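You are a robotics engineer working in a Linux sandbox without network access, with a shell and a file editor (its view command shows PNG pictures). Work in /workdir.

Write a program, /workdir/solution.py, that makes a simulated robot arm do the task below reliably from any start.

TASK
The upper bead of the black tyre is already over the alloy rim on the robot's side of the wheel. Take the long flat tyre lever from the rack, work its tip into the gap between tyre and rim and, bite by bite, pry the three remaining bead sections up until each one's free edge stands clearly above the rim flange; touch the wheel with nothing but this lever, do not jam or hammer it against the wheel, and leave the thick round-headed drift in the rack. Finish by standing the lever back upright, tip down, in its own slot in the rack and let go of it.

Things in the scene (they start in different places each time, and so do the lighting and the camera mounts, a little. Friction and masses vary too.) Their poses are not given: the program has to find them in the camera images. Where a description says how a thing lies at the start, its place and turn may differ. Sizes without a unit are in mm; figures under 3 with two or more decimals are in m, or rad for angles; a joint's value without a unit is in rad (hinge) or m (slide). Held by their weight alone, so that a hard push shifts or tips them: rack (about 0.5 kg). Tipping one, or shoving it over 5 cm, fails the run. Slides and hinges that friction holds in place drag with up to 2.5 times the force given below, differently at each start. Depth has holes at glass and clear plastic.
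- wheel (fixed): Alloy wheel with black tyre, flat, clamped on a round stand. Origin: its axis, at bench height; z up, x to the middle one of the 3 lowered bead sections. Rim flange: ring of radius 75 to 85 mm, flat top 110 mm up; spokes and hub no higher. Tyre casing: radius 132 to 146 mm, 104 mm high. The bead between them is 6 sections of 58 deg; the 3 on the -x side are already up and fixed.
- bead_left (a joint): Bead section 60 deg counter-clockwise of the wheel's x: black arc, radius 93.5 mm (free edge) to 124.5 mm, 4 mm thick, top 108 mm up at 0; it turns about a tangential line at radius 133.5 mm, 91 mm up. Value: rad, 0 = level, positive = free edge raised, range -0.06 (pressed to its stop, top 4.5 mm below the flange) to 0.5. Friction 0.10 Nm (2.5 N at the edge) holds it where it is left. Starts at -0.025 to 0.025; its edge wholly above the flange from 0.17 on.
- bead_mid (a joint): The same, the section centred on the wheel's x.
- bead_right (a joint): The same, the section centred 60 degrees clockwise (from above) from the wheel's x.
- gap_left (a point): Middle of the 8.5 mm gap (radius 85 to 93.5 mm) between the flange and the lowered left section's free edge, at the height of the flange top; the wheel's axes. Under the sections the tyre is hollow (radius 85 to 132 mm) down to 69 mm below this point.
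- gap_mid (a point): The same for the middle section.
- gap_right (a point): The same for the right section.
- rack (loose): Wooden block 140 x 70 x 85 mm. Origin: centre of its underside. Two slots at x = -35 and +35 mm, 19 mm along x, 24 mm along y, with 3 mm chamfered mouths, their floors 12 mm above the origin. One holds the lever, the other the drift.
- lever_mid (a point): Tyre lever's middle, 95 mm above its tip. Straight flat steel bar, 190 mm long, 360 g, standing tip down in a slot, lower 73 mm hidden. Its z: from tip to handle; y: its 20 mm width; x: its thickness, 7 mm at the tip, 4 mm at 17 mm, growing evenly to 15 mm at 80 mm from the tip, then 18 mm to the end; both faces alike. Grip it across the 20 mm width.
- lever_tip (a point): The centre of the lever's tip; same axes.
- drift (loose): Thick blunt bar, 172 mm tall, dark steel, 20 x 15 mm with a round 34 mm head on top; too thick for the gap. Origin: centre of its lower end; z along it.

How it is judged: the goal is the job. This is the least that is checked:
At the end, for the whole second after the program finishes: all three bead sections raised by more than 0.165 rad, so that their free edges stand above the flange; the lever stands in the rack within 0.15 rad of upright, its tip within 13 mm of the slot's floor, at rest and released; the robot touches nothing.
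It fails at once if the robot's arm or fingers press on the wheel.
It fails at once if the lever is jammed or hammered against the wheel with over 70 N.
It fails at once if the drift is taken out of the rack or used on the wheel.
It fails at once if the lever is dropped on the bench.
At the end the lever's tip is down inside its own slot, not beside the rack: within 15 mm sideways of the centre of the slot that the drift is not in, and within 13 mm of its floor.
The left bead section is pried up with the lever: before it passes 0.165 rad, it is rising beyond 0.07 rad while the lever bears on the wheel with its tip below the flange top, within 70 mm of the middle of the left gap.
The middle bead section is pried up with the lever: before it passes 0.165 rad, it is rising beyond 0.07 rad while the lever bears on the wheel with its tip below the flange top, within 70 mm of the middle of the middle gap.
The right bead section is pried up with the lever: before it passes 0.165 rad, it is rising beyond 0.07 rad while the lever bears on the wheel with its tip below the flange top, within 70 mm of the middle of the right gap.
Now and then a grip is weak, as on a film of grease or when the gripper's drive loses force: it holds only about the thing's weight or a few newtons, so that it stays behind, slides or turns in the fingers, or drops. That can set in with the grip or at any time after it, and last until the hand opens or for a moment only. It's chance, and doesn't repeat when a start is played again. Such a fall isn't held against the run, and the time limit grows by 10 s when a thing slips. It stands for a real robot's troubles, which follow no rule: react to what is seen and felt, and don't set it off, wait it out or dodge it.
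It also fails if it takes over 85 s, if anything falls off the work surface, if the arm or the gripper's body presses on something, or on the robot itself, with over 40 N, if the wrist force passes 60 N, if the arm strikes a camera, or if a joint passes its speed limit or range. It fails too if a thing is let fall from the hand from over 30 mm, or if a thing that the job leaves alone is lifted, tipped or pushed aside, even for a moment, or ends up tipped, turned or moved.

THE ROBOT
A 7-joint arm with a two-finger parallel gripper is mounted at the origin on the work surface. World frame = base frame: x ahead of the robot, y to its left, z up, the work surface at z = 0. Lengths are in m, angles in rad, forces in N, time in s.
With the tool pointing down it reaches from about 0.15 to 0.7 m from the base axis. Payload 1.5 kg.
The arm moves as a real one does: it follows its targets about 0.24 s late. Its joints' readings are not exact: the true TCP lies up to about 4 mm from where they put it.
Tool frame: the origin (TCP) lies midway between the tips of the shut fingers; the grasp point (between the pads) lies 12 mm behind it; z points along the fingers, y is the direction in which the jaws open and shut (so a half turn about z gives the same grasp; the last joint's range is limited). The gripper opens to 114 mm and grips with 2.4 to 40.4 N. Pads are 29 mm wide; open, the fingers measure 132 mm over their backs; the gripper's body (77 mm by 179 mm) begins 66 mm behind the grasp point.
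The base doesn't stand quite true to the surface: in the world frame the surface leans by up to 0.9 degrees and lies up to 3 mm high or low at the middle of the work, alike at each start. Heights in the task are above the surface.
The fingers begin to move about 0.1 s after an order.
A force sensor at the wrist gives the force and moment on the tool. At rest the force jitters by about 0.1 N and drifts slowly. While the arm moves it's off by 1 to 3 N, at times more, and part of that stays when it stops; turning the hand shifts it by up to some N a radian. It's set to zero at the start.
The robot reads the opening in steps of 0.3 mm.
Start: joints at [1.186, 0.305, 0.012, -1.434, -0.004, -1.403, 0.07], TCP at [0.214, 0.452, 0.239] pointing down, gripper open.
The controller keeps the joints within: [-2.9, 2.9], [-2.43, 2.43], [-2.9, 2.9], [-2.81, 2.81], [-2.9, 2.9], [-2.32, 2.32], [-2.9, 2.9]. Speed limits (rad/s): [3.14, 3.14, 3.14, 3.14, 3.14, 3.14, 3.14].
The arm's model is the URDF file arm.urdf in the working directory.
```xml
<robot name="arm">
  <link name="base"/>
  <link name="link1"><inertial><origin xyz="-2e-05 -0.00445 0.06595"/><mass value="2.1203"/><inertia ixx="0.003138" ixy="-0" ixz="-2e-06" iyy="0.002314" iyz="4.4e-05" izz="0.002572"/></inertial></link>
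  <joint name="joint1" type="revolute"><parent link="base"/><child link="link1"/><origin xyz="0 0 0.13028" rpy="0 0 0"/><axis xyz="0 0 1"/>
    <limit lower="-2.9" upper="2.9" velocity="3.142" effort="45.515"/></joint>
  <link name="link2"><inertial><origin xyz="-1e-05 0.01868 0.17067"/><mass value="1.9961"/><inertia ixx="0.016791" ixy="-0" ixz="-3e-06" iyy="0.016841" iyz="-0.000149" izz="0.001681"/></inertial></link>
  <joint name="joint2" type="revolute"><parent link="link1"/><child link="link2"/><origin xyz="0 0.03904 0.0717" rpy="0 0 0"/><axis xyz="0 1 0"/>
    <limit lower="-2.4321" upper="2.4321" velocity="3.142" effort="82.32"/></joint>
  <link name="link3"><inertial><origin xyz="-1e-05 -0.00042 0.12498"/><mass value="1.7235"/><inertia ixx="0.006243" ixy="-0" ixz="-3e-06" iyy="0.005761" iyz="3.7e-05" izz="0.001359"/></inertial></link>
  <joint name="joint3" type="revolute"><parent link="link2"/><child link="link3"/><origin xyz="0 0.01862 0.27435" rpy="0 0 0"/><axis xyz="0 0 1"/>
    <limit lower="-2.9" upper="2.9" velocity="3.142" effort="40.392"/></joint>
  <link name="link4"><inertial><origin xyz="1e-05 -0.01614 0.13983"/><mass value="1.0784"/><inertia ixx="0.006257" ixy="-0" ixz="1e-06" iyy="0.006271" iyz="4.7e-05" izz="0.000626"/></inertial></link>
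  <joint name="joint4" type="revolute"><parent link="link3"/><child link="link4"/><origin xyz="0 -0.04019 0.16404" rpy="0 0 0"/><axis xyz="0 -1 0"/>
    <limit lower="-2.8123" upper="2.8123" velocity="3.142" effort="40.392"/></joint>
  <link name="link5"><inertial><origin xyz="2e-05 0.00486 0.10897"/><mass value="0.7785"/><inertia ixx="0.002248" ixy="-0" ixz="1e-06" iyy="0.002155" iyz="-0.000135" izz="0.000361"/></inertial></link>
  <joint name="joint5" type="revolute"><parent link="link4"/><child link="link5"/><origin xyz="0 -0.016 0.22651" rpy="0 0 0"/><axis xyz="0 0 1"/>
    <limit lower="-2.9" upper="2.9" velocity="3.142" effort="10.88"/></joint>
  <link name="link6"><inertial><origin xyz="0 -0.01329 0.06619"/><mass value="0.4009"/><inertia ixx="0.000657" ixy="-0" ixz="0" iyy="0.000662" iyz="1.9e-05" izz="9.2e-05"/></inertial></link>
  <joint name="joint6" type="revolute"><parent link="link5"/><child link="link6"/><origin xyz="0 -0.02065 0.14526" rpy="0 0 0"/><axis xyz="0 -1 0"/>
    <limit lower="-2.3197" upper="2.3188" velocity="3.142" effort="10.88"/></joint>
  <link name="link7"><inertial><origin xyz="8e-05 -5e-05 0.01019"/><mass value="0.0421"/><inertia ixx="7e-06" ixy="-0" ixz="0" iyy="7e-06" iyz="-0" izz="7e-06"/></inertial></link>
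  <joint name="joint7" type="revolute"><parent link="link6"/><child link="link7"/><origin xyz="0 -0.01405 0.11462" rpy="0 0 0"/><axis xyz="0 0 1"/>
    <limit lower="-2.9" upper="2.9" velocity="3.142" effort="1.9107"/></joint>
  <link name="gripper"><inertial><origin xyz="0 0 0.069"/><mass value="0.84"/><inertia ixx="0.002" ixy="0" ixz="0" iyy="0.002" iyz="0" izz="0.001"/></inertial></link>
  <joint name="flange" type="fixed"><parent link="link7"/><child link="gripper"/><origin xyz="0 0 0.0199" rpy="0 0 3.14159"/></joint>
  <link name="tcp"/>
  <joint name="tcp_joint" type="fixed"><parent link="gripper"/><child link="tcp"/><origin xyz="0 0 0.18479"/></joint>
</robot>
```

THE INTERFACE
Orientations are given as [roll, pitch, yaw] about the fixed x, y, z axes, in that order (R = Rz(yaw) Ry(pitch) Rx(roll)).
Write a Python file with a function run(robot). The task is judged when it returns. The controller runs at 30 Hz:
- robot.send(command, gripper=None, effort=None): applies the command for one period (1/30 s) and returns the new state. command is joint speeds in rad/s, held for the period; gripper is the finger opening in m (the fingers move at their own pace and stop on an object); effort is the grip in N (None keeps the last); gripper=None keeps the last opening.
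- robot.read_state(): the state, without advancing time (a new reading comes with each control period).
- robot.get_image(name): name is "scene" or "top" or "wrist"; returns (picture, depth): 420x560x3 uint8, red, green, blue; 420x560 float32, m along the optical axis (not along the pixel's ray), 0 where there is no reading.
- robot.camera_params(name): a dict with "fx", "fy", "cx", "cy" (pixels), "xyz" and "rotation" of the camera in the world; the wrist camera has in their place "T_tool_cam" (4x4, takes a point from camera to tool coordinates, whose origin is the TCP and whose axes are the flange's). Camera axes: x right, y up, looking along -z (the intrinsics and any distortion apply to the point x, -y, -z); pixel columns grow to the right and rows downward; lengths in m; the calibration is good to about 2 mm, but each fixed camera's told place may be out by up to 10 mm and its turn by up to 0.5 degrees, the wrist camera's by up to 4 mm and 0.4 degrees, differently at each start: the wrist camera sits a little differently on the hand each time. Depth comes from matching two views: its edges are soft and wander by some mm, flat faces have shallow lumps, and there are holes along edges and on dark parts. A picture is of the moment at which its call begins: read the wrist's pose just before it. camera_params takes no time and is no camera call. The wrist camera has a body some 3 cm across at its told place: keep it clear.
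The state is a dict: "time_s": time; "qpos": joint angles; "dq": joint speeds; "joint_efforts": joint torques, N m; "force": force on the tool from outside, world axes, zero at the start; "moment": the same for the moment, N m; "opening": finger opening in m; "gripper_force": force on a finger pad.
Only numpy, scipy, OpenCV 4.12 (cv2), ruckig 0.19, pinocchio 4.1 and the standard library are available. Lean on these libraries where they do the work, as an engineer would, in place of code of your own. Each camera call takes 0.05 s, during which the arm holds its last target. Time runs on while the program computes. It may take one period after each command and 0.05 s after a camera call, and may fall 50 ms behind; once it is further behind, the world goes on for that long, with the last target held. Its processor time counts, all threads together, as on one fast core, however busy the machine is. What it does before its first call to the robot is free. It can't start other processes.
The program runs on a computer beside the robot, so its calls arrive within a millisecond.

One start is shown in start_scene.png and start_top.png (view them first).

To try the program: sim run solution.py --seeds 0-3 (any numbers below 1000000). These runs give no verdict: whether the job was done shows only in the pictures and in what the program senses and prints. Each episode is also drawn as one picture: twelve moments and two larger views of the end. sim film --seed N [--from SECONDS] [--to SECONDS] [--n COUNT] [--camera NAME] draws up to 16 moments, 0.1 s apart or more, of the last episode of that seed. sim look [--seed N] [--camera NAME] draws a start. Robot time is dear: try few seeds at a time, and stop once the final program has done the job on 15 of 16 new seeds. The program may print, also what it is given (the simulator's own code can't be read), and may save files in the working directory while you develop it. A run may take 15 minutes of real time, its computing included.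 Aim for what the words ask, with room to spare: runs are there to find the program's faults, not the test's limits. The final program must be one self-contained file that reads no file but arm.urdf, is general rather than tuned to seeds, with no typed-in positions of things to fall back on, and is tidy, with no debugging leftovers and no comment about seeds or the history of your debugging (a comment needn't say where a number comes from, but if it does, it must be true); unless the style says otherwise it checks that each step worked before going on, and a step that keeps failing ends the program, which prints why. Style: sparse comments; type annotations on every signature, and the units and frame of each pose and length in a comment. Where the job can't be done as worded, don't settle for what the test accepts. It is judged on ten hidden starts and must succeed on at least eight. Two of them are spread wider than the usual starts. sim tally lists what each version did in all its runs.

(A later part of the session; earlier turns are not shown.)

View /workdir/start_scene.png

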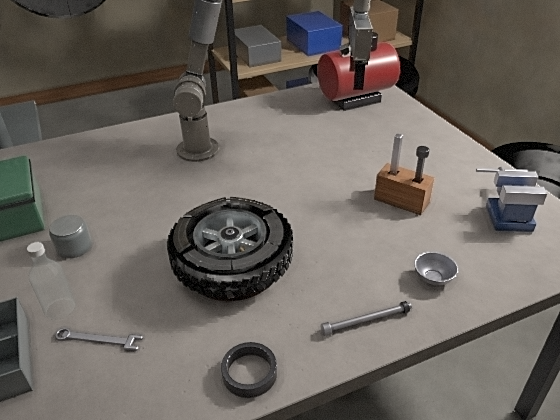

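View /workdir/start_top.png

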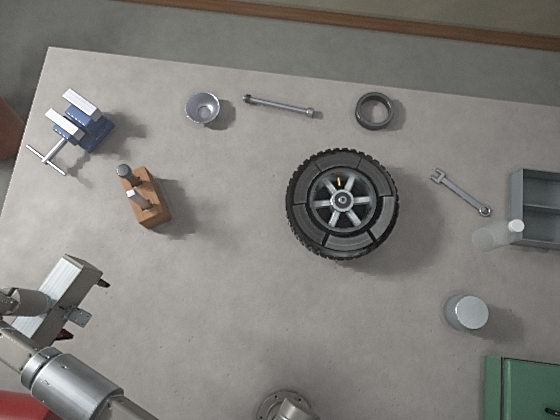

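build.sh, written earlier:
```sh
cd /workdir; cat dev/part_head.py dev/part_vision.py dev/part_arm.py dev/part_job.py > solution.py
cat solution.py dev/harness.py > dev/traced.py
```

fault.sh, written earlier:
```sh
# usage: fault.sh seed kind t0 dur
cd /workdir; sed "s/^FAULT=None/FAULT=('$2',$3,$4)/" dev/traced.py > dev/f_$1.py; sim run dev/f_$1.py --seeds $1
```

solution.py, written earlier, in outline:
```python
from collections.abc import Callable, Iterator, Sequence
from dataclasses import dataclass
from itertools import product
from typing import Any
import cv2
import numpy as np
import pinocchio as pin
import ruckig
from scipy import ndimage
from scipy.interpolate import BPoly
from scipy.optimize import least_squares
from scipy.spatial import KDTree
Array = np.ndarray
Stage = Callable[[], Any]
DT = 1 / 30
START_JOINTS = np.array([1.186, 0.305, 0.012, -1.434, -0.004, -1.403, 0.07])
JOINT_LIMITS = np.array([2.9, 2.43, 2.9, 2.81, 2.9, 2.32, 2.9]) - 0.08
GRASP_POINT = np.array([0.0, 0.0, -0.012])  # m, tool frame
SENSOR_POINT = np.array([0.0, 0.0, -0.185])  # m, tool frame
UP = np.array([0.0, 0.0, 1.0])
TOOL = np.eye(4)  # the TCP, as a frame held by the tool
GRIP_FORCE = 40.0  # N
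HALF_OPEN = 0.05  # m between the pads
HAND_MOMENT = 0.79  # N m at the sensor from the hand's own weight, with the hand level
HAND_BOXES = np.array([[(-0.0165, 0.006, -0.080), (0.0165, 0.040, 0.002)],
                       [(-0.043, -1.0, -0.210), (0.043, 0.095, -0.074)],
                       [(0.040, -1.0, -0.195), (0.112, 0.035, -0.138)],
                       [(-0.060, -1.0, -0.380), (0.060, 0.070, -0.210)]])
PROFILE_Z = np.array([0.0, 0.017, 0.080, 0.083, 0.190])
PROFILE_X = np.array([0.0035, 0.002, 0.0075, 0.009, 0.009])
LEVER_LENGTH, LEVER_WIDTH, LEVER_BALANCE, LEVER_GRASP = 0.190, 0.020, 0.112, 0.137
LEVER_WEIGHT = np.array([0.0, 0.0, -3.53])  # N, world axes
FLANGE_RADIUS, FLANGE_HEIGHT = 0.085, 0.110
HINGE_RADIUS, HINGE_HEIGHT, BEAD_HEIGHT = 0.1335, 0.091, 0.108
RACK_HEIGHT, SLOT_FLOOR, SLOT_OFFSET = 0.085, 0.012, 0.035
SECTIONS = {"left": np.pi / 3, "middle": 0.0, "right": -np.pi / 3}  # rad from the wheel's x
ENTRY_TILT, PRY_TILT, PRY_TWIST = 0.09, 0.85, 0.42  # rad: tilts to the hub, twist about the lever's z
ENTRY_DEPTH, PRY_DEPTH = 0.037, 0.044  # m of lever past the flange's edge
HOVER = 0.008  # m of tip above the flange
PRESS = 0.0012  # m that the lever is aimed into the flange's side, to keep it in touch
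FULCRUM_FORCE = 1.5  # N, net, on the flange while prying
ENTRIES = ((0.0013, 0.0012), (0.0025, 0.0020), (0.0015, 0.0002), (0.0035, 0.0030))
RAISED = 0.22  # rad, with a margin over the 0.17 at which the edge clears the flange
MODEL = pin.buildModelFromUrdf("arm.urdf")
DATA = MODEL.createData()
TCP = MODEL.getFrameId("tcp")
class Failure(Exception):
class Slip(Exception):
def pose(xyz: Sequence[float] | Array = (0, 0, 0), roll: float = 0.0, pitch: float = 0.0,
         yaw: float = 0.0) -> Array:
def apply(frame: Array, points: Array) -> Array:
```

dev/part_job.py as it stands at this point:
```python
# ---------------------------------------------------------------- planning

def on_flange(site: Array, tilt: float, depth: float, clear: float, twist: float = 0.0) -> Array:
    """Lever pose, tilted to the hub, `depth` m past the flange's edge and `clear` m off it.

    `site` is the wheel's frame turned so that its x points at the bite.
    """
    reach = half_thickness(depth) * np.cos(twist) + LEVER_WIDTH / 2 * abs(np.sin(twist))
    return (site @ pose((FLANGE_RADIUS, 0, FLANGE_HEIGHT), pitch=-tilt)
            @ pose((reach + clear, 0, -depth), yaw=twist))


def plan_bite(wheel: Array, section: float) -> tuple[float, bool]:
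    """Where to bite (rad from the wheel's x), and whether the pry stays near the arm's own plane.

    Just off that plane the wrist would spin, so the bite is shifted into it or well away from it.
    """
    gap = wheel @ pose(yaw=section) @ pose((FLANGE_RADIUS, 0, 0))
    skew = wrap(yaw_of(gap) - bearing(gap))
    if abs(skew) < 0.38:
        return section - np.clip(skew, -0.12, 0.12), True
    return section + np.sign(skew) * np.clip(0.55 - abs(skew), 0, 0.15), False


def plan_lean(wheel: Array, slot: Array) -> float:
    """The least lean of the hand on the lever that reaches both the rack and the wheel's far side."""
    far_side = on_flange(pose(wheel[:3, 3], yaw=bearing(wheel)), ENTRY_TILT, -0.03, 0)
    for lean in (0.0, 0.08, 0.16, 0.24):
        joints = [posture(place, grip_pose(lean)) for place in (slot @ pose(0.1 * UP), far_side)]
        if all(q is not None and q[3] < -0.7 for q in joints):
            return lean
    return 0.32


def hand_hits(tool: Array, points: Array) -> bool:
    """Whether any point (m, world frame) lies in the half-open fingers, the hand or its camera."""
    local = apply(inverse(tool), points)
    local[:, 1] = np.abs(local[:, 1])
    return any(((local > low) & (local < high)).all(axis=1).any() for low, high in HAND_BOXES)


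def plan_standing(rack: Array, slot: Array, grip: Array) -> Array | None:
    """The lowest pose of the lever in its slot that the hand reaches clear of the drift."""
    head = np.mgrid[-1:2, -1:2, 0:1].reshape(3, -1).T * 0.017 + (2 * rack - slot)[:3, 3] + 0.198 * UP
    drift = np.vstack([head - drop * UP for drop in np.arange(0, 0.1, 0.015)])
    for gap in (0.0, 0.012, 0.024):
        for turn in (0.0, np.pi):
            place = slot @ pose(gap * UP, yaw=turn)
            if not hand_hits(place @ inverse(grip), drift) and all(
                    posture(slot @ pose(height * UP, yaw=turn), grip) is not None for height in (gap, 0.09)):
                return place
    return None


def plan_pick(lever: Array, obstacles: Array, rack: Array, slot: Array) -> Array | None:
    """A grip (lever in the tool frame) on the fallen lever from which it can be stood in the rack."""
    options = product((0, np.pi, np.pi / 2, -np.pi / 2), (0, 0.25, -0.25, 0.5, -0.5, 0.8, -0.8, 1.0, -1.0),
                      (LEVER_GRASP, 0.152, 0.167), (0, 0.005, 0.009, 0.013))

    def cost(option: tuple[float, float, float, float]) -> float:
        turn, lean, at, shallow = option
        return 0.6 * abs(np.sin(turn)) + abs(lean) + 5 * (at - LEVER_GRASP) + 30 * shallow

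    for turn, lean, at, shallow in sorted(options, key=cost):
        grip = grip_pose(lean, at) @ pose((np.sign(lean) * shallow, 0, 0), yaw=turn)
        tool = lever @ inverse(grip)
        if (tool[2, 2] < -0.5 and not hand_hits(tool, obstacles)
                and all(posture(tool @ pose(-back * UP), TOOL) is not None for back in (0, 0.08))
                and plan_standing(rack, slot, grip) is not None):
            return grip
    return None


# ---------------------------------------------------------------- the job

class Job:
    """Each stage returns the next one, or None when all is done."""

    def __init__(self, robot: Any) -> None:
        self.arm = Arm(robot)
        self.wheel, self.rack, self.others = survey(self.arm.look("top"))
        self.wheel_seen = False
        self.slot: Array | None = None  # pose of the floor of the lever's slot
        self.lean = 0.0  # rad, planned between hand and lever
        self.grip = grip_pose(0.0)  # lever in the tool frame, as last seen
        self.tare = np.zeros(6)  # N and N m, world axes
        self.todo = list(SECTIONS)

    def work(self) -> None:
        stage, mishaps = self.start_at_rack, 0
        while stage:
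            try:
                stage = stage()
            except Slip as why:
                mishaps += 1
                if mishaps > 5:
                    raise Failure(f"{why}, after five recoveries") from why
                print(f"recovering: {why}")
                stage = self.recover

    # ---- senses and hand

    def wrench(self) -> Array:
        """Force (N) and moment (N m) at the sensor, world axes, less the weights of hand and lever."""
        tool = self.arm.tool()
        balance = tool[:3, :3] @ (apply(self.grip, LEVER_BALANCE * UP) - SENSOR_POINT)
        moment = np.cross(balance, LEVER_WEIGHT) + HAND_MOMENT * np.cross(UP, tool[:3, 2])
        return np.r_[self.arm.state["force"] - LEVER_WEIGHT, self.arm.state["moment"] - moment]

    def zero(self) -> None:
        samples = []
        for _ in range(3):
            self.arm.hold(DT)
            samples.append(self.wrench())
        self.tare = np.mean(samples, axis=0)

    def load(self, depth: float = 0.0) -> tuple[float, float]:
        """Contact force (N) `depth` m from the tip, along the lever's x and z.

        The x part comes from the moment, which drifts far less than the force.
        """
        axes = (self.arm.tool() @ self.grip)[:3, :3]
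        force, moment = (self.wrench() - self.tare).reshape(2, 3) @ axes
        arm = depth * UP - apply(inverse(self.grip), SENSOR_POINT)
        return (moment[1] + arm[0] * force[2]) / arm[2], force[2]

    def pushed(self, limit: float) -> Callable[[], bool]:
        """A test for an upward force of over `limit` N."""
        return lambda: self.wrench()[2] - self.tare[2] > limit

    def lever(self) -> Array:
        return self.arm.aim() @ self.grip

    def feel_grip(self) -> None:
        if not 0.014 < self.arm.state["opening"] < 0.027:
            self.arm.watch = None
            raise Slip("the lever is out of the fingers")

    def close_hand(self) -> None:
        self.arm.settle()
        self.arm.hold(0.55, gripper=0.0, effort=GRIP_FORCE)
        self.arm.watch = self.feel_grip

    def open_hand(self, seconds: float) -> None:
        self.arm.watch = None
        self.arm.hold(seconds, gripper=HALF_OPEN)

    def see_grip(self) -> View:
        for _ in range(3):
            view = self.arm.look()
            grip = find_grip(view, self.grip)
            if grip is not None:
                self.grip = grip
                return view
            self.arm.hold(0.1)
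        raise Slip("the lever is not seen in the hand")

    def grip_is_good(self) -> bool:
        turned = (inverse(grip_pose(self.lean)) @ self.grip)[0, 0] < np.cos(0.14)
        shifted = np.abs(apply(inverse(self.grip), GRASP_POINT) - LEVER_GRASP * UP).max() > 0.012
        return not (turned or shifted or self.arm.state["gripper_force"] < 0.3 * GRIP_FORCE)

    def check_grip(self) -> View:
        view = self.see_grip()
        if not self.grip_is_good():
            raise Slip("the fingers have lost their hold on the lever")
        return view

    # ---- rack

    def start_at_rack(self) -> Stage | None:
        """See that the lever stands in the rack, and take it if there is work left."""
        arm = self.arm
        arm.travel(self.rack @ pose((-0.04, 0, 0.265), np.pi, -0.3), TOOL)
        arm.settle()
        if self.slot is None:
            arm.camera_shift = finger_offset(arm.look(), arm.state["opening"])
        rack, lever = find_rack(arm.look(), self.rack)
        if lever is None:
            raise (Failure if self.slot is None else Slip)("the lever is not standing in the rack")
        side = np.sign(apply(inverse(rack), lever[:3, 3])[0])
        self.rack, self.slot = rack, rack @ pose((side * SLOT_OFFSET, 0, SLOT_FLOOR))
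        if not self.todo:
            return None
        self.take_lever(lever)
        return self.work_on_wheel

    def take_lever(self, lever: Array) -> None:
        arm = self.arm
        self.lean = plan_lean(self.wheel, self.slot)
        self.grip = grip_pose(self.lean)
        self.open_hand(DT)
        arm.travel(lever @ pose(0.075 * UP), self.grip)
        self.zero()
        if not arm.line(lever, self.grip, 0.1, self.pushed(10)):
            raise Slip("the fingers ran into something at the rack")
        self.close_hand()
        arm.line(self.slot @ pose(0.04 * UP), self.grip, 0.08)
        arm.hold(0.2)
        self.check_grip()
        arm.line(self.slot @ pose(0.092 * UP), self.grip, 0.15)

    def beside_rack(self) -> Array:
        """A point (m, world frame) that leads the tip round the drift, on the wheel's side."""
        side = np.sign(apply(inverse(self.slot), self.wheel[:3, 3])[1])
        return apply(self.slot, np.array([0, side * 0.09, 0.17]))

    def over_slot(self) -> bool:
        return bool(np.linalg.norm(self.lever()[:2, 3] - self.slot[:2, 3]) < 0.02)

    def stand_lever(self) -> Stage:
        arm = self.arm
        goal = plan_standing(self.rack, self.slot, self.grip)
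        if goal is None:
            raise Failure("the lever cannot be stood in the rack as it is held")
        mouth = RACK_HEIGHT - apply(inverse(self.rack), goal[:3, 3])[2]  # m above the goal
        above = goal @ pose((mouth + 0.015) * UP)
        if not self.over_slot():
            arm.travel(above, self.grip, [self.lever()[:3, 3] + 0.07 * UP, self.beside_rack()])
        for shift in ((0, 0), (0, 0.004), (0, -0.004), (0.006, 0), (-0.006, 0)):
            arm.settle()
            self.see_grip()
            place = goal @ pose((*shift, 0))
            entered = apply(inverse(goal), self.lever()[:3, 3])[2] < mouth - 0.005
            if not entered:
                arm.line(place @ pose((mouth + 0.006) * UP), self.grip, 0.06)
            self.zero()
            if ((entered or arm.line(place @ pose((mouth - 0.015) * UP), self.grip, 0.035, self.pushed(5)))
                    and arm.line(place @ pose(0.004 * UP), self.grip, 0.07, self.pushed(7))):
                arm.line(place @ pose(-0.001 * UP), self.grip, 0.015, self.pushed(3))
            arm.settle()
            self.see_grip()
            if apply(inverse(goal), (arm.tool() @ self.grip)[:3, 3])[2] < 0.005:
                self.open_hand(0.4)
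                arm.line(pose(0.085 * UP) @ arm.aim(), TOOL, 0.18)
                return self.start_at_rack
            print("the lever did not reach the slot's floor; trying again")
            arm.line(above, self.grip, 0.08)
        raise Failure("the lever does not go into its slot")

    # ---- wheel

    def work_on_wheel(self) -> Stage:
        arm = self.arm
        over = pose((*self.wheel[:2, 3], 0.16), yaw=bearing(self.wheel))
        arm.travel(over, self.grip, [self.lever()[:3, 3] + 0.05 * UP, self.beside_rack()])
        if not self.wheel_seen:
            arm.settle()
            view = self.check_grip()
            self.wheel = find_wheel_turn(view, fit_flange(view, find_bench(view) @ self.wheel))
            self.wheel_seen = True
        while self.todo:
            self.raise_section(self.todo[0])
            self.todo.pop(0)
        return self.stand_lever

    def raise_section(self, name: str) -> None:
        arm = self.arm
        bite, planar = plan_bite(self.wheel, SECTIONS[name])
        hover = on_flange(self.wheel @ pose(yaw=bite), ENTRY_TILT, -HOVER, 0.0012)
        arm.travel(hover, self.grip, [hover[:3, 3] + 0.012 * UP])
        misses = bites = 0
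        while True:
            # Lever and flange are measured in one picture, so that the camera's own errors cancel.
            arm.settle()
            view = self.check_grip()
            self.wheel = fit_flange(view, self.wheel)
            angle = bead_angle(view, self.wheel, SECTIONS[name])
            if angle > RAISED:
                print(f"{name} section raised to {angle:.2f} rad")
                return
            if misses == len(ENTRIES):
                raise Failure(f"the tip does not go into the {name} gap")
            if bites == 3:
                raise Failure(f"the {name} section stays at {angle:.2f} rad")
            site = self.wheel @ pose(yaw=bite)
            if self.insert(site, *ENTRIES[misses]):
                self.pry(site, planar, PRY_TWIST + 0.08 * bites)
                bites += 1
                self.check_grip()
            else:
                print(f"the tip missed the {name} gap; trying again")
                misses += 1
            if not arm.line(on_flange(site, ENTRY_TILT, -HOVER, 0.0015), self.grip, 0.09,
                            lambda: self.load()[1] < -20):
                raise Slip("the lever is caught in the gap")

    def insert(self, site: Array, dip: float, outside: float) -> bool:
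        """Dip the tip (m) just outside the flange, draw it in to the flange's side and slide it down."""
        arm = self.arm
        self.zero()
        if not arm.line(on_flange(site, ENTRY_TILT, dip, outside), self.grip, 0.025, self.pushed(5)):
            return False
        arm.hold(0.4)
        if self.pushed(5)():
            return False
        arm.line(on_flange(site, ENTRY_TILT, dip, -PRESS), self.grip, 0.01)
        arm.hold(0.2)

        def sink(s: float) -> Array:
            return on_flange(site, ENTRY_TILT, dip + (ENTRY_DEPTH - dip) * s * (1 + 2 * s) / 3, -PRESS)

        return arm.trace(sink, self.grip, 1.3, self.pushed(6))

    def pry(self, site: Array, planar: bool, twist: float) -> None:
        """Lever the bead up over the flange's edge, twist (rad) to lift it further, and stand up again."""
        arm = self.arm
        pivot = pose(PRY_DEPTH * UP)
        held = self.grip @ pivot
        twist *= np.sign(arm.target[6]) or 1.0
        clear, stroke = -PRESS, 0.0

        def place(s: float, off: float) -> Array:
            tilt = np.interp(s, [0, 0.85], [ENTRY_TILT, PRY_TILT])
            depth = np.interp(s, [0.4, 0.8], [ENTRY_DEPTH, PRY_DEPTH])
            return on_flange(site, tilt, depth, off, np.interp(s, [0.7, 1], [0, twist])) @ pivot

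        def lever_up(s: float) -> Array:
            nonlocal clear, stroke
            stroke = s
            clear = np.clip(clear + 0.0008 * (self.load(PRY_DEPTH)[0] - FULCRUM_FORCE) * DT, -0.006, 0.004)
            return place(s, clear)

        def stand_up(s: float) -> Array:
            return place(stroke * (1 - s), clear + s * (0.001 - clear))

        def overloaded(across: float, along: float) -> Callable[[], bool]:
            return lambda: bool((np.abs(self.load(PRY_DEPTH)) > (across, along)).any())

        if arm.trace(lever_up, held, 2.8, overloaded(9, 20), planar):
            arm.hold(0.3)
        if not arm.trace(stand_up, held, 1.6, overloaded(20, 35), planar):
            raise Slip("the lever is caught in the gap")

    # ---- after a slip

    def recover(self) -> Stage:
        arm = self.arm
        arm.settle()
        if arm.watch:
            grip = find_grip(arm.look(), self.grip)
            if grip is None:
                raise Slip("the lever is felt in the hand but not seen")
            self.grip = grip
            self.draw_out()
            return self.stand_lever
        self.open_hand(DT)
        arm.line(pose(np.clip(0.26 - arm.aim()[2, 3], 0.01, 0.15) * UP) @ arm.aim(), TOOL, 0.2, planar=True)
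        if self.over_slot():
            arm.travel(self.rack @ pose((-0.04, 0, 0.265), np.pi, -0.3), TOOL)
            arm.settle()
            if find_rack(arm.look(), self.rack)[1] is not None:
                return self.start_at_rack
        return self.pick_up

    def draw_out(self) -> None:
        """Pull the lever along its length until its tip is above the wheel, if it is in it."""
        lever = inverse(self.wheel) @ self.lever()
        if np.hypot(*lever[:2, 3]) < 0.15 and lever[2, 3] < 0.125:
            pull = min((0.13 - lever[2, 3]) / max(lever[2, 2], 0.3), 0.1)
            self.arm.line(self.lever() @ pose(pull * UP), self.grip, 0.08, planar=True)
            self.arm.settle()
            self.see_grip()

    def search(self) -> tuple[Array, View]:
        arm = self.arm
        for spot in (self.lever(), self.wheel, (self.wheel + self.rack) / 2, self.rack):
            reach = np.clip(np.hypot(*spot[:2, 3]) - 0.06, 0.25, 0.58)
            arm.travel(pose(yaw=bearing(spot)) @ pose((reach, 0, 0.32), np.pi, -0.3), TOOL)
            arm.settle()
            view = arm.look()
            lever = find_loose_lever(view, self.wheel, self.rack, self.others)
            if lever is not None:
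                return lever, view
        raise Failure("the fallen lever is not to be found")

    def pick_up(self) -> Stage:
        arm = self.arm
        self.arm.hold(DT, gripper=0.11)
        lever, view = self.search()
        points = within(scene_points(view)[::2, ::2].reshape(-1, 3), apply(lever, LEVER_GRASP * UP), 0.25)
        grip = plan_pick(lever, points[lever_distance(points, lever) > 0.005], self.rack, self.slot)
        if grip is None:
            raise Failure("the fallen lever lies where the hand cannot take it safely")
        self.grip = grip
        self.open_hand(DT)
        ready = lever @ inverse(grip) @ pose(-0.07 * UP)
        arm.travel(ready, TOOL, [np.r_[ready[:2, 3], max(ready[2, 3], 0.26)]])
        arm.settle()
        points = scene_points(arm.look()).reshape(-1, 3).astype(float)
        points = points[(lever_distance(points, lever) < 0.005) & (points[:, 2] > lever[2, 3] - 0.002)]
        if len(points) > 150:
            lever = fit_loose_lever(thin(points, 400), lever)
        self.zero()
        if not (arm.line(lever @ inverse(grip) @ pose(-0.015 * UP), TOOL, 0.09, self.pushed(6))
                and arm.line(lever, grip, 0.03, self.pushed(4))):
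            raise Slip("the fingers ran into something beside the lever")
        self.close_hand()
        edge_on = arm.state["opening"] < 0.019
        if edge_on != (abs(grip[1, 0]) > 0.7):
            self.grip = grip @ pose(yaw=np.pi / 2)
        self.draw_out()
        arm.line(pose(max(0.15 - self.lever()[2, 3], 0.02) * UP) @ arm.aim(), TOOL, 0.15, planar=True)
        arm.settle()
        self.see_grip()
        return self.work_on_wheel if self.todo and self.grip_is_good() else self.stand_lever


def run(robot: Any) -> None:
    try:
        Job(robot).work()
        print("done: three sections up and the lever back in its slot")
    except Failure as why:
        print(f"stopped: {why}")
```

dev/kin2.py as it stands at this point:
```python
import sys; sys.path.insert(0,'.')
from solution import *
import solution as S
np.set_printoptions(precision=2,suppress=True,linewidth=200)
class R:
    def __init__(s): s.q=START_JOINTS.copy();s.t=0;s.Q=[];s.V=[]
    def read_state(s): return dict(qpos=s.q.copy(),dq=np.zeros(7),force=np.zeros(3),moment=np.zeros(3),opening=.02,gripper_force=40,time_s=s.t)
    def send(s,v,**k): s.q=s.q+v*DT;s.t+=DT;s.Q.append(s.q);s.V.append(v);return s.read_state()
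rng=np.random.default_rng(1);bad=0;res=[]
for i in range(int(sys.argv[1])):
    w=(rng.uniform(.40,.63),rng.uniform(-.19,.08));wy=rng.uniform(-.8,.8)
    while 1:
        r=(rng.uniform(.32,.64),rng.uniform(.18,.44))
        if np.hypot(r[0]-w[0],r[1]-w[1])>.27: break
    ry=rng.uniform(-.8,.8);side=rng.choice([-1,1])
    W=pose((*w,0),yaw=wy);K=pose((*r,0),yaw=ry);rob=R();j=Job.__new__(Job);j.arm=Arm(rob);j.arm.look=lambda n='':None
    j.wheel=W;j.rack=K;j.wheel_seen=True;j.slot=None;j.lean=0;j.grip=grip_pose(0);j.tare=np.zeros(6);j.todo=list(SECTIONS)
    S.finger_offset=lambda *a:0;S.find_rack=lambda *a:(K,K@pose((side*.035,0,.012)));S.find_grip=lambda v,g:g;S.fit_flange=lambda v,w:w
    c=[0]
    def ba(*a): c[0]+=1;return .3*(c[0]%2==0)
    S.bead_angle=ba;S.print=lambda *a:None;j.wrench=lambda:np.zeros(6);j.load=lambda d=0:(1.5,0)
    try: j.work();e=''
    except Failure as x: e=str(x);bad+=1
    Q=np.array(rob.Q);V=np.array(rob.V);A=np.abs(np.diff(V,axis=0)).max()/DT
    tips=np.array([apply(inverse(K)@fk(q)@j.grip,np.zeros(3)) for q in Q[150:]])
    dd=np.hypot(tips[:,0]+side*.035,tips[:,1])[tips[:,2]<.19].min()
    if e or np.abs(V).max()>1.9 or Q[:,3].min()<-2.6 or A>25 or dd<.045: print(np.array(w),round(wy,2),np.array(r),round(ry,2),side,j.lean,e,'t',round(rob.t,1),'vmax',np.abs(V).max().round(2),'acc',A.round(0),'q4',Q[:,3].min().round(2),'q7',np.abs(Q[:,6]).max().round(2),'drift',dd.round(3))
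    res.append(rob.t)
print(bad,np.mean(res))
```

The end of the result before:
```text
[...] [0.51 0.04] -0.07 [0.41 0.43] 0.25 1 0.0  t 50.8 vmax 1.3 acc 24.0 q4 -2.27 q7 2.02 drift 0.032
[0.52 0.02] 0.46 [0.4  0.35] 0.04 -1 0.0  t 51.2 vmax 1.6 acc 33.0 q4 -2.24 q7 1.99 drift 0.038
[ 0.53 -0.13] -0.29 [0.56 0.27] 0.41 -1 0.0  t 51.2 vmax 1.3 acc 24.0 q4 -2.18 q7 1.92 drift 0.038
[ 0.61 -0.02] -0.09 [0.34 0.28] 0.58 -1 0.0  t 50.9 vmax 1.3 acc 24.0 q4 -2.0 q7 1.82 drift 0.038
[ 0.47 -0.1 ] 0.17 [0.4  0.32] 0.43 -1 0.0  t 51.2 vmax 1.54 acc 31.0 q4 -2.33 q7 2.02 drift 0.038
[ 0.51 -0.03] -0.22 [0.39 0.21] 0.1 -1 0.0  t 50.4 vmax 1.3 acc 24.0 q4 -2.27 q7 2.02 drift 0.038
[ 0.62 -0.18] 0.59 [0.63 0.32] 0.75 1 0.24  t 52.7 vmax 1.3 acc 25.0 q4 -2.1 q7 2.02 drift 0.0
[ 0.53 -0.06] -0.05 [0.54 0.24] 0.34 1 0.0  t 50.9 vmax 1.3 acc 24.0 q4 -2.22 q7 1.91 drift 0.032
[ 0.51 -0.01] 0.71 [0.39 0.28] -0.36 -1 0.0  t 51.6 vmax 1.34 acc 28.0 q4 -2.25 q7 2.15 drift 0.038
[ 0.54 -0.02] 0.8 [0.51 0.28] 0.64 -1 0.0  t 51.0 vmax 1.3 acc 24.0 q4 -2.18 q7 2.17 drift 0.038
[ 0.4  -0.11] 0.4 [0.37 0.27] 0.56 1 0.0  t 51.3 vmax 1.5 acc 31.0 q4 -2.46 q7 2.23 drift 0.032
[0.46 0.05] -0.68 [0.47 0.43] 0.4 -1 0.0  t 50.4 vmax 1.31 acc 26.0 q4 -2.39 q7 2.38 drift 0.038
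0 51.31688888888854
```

```bash
cd /workdir; python3 - <<'E'
p='dev/part_job.py';s=open(p).read()
s=s.replace('''    def beside_rack(self) -> Array:
        """A point (m, world frame) that leads the tip round the drift, on the wheel's side."""
        side = np.sign(apply(inverse(self.slot), self.wheel[:3, 3])[1])
''','''    def beside_rack(self, towards: Array) -> Array:
        """A point (m, world frame) that leads the tip round the drift, on the side of the given pose."""
        side = np.copysign(1, apply(inverse(self.slot), towards[:3, 3])[1])
''')
s=s.replace("0.07 * UP, self.beside_rack()])","0.07 * UP, self.beside_rack(self.lever())])")
s=s.replace('''        arm.travel(over, self.grip, [self.lever()[:3, 3] + 0.05 * UP, self.beside_rack()])
''','''        detour = [self.beside_rack(over)] if self.over_slot() else []
        arm.travel(over, self.grip, [self.lever()[:3, 3] + 0.05 * UP, *detour])
''')
open(p,'w').write(s)
p='dev/kin2.py';s=open(p).read()
s=s.replace("s.Q.append(s.q);","s.Q.append(s.q);s.H.append(j.arm.watch is not None);").replace("s.Q=[];","s.Q=[];s.H=[];").replace("for q in Q[150:]","for q in Q[np.array(rob.H)]").replace("A>25","A>40").replace("dd<.045","dd<.05")
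open(p,'w').write(s)
E
sh dev/build.sh; OMP_NUM_THREADS=1 python3 dev/kin2.py 100 | tail -25
(sh dev/fault.sh 9 weak 15.5 99 > dev/o1 & sh dev/fault.sh 10 drop 7.7 0.6 > dev/o2 & sh dev/fault.sh 11 drop 16.8 1.0 > dev/o3 ; wait); cat dev/o1 dev/o2 dev/o3
```

```text
[ 0.61 -0.02] -0.61 [0.36 0.3 ] -0.65 -1 0.0  t 52.0 vmax 1.57 acc 35.0 q4 -1.93 q7 2.07 drift 0.049
[ 0.62 -0.01] 0.14 [0.34 0.19] -0.46 -1 0.08  t 51.9 vmax 1.3 acc 25.0 q4 -2.07 q7 1.89 drift 0.047
0 51.294333333332986
seed 9: ran (82.94 s, 0.09 s of it while the program computed)
  peaks (forces smoothed over 0.04 s; joint_speed as a share of its limit): {'wrist_N': 7.81, 'joint_speed': 0.42}
  printed:
      [1.9] take_lever
      [6.8] work_on_wheel
      [15.5] EMULATED weak
      [15.53] pad force 2.4 opening 20.1
      [16.47] pad force 2.4 opening 21.4
      [18.23] pad force 2.4 opening 20.9
      [19.3] grip moved: -0.1 deg, [ 8.4  0.  -2.9] mm (lean 0.0)
    recovering: the fingers have lost their hold on the lever
      [19.3] recover
    recovering: the lever is felt in the hand but not seen
      [19.7] recover
    recovering: the lever is felt in the hand but not seen
      [20.0] recover
      [21.7] stand_lever
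      [24.2] grip moved: -3.5 deg, [-0.   0.   6.5] mm (lean 0.0)
      [27.9] grip moved: -0.7 deg, [-0.  -0.   0.2] mm (lean 0.0)
      [27.95] pad force 40.0 opening 19.8
      [30.8] take_lever
      [35.6] work_on_wheel
    left section raised to 0.28 rad
    middle section raised to 0.28 rad
    right section raised to 0.27 rad
      [72.7] stand_lever
    done: three sections up and the lever back in its slot
      end 81.5 s, wheel yaw -0, slot [608.4 270.5] yaw -16 lean 0.0 dev/log_507_17_15.5.pkl
seed 9 drawn, picture: /workdir/pics/film_21_9.png
1 run
seed 10: ran (12.41 s, 0.12 s of it while the program computed)
  peaks (forces smoothed over 0.04 s; joint_speed as a share of its limit): {'wrist_N': 4.36, 'joint_speed': 0.39}
  printed:
      [1.7] take_lever
      [5.9] grip moved: -0.8 deg, [ 0.4  0.  -1.6] mm (lean 0.0)
      [6.6] work_on_wheel
      [7.7] EMULATED drop
      [8.47] pad force 0.0 opening 20.1
    recovering: the lever is out of the fingers
      [8.5] recover
      [9.13] pad force 0.0 opening 22.0
      [9.4] pick_up
    stopped: the fallen lever lies where the hand cannot take it safely
      end 11.1 s, wheel yaw -0, slot [392.4 230.4] yaw -11 lean 0.0 dev/log_536_-132_7.7.pkl
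seed 10 drawn, picture: /workdir/pics/film_20_10.png
1 run
seed 11: ran (19.8 s)
  peaks (forces smoothed over 0.04 s; joint_speed as a share of its limit): {'wrist_N': 6.2, 'joint_speed': 0.44}
  printed:
      [2.1] take_lever
      [6.9] work_on_wheel
      [16.8] EMULATED drop
      [17.97] pad force 0.0 opening 20.1
    recovering: the lever is out of the fingers
      [18.0] recover
    stopped: the path leaves the arm's reach
      end 18.5 s, wheel yaw -39, slot [516.7 358. ] yaw -36 lean 0.0 dev/log_478_-169_16.8.pkl
seed 11 drawn, picture: /workdir/pics/film_22_11.png
1 run
```

```bash
cd /workdir; sim film --seed 9 --from 15 --to 25 --n 12 --camera wrist; sim film --seed 10 --from 7.5 --to 11.5 --n 8;  sim film --seed 11 --from 16.5 --to 19.5 --n 8
```

```text
picture: /workdir/pics/part_0_9.png
picture: /workdir/pics/part_1_10.png
picture: /workdir/pics/part_2_11.png
```

View /workdir/pics/part_0_9.png

View /workdir/pics/part_1_10.png

View /workdir/pics/part_2_11.png

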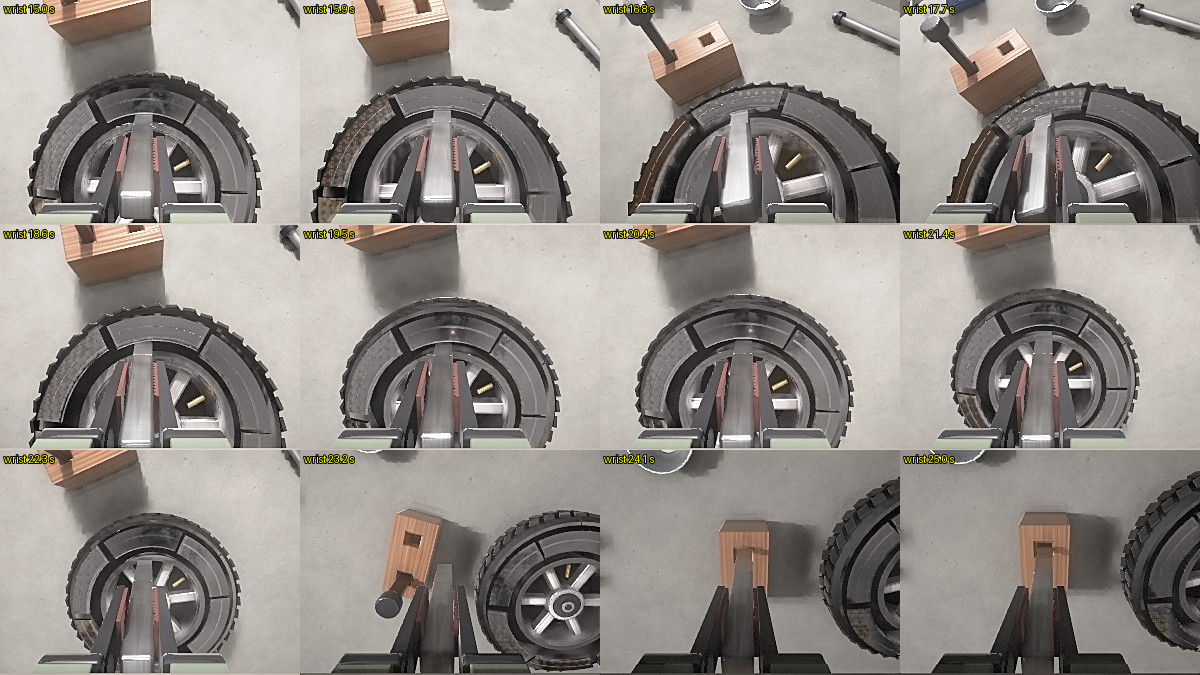

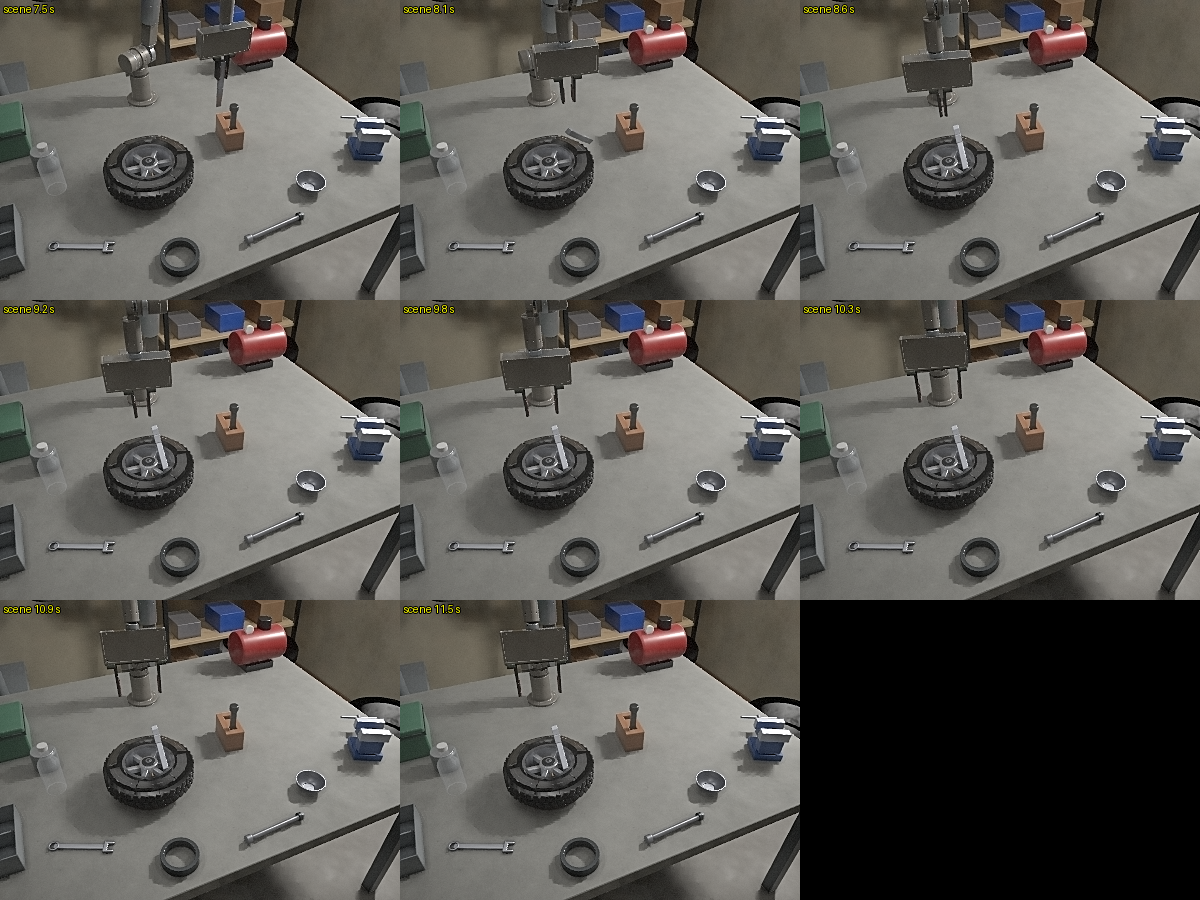

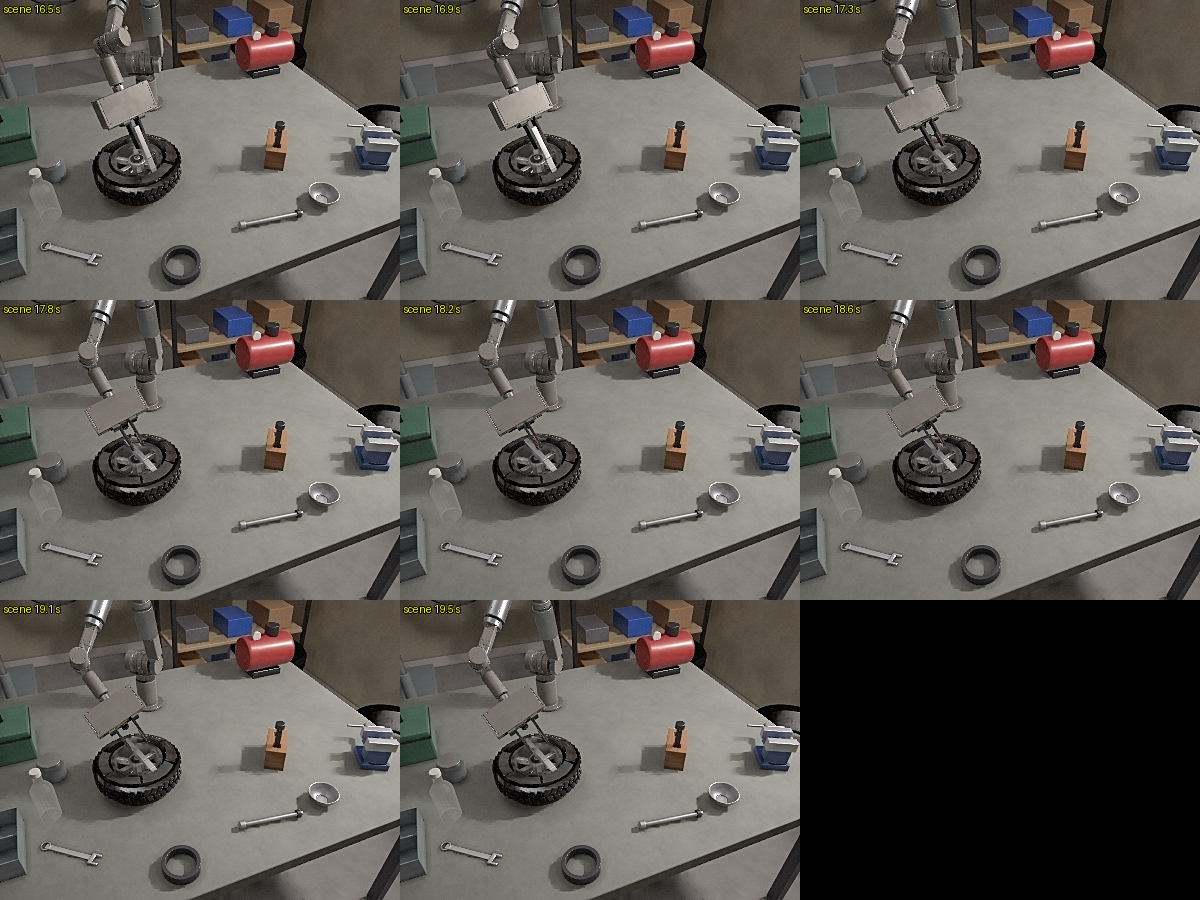

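```bash
cd /workdir; cat > dev/u.py <<'E'
import sys; sys.path.insert(0,'.')
from solution import *
import solution as S
import pickle,time
np.set_printoptions(precision=1,suppress=True,linewidth=200)
def show(T): return None if T is None else f"{T[:3,3]*1e3} {np.degrees(pin.rpy.matrixToRpy(T[:3,:3]))} axis {T[:3,2]*100}"
def load(f):
    log,pics=pickle.load(open(f,'rb'));sh=0
    for i,p in enumerate(pics):
        T=fk(p['q']);cam=T@pose((0,-sh,0))@p['p']['T_tool_cam'] if p['name']=='wrist' else pose(p['p']['xyz'],*p['p']['rotation'])
        p['v']=View(back_project(p['dep'],p['p'],cam),T);p['cam']=cam
        if i==1: sh=finger_offset(p['v'],.114)
        p['log']=min(log,key=lambda l:abs(l[2]['time_s']-p['t']))
    return log,pics
def draw(p,L):
    im=cv2.resize(p['im'][...,::-1],None,fx=2,fy=2)
    if L is None: return im
    for sy in(-1,1):
        P=np.array([(sx*x,sy*.01,z) for sx,o in((1,1),(-1,-1)) for x,z in list(zip(PROFILE_X,PROFILE_Z))[::o]])
        C=apply(inverse(p['cam'])@L,P);k=p['p']
        cv2.polylines(im,[(2*np.c_[C[:,0]/-C[:,2]*k['fx']+k['cx'],-C[:,1]/-C[:,2]*k['fy']+k['cy']]).astype(np.int32)],True,(0,255*(sy>0),255))
    return im
E
cat > dev/t3.py <<'E'
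from u import *
log,pics=load('dev/log_507_17_15.5.pkl')
im=np.full((600,1500,3),255,np.uint8);n=0
for p in pics:
    if 10<p['t']<28:
        print(round(p['t'],1),show(find_grip(p['v'],p['log'][3])))
        if 19<p['t']<20:
            P=apply(inverse(p['v'].tool),p['v'].cloud());P=P[abs(P[:,1])<.005]
            u=((P[:,2]+.11)*5000).astype(int);v=(150+300*n-P[:,0]*5000).astype(int);k=(u>=0)&(u<1500)&(v>=0)&(v<600);im[v[k],u[k]]=0;n+=1
cv2.imwrite('dev/a.png',im)
log,pics=load('dev/log_536_-132_7.7.pkl')
w,r,o=survey(pics[0]['v']);r,l=find_rack(pics[2]['v'],r);p=pics[-1]
t=time.process_time();L=find_loose_lever(p['v'],w,r,o);print(show(L),time.process_time()-t,show(w))
cv2.imwrite('dev/b.png',draw(p,L))
E
OMP_NUM_THREADS=1 PYTHONPATH=dev python3 dev/t3.py
```

View /workdir/dev/a.png

View /workdir/dev/b.png

```text
Traceback (most recent call last):
  File "/workdir/dev/t3.py", line 1, in <module>
    from u import *
  File "/workdir/dev/u.py", line 2, in <module>
    from solution import *
  File "/workdir/solution.py", line 12, in <module>
    import cv2
ModuleNotFoundError: No module named 'cv2'
```

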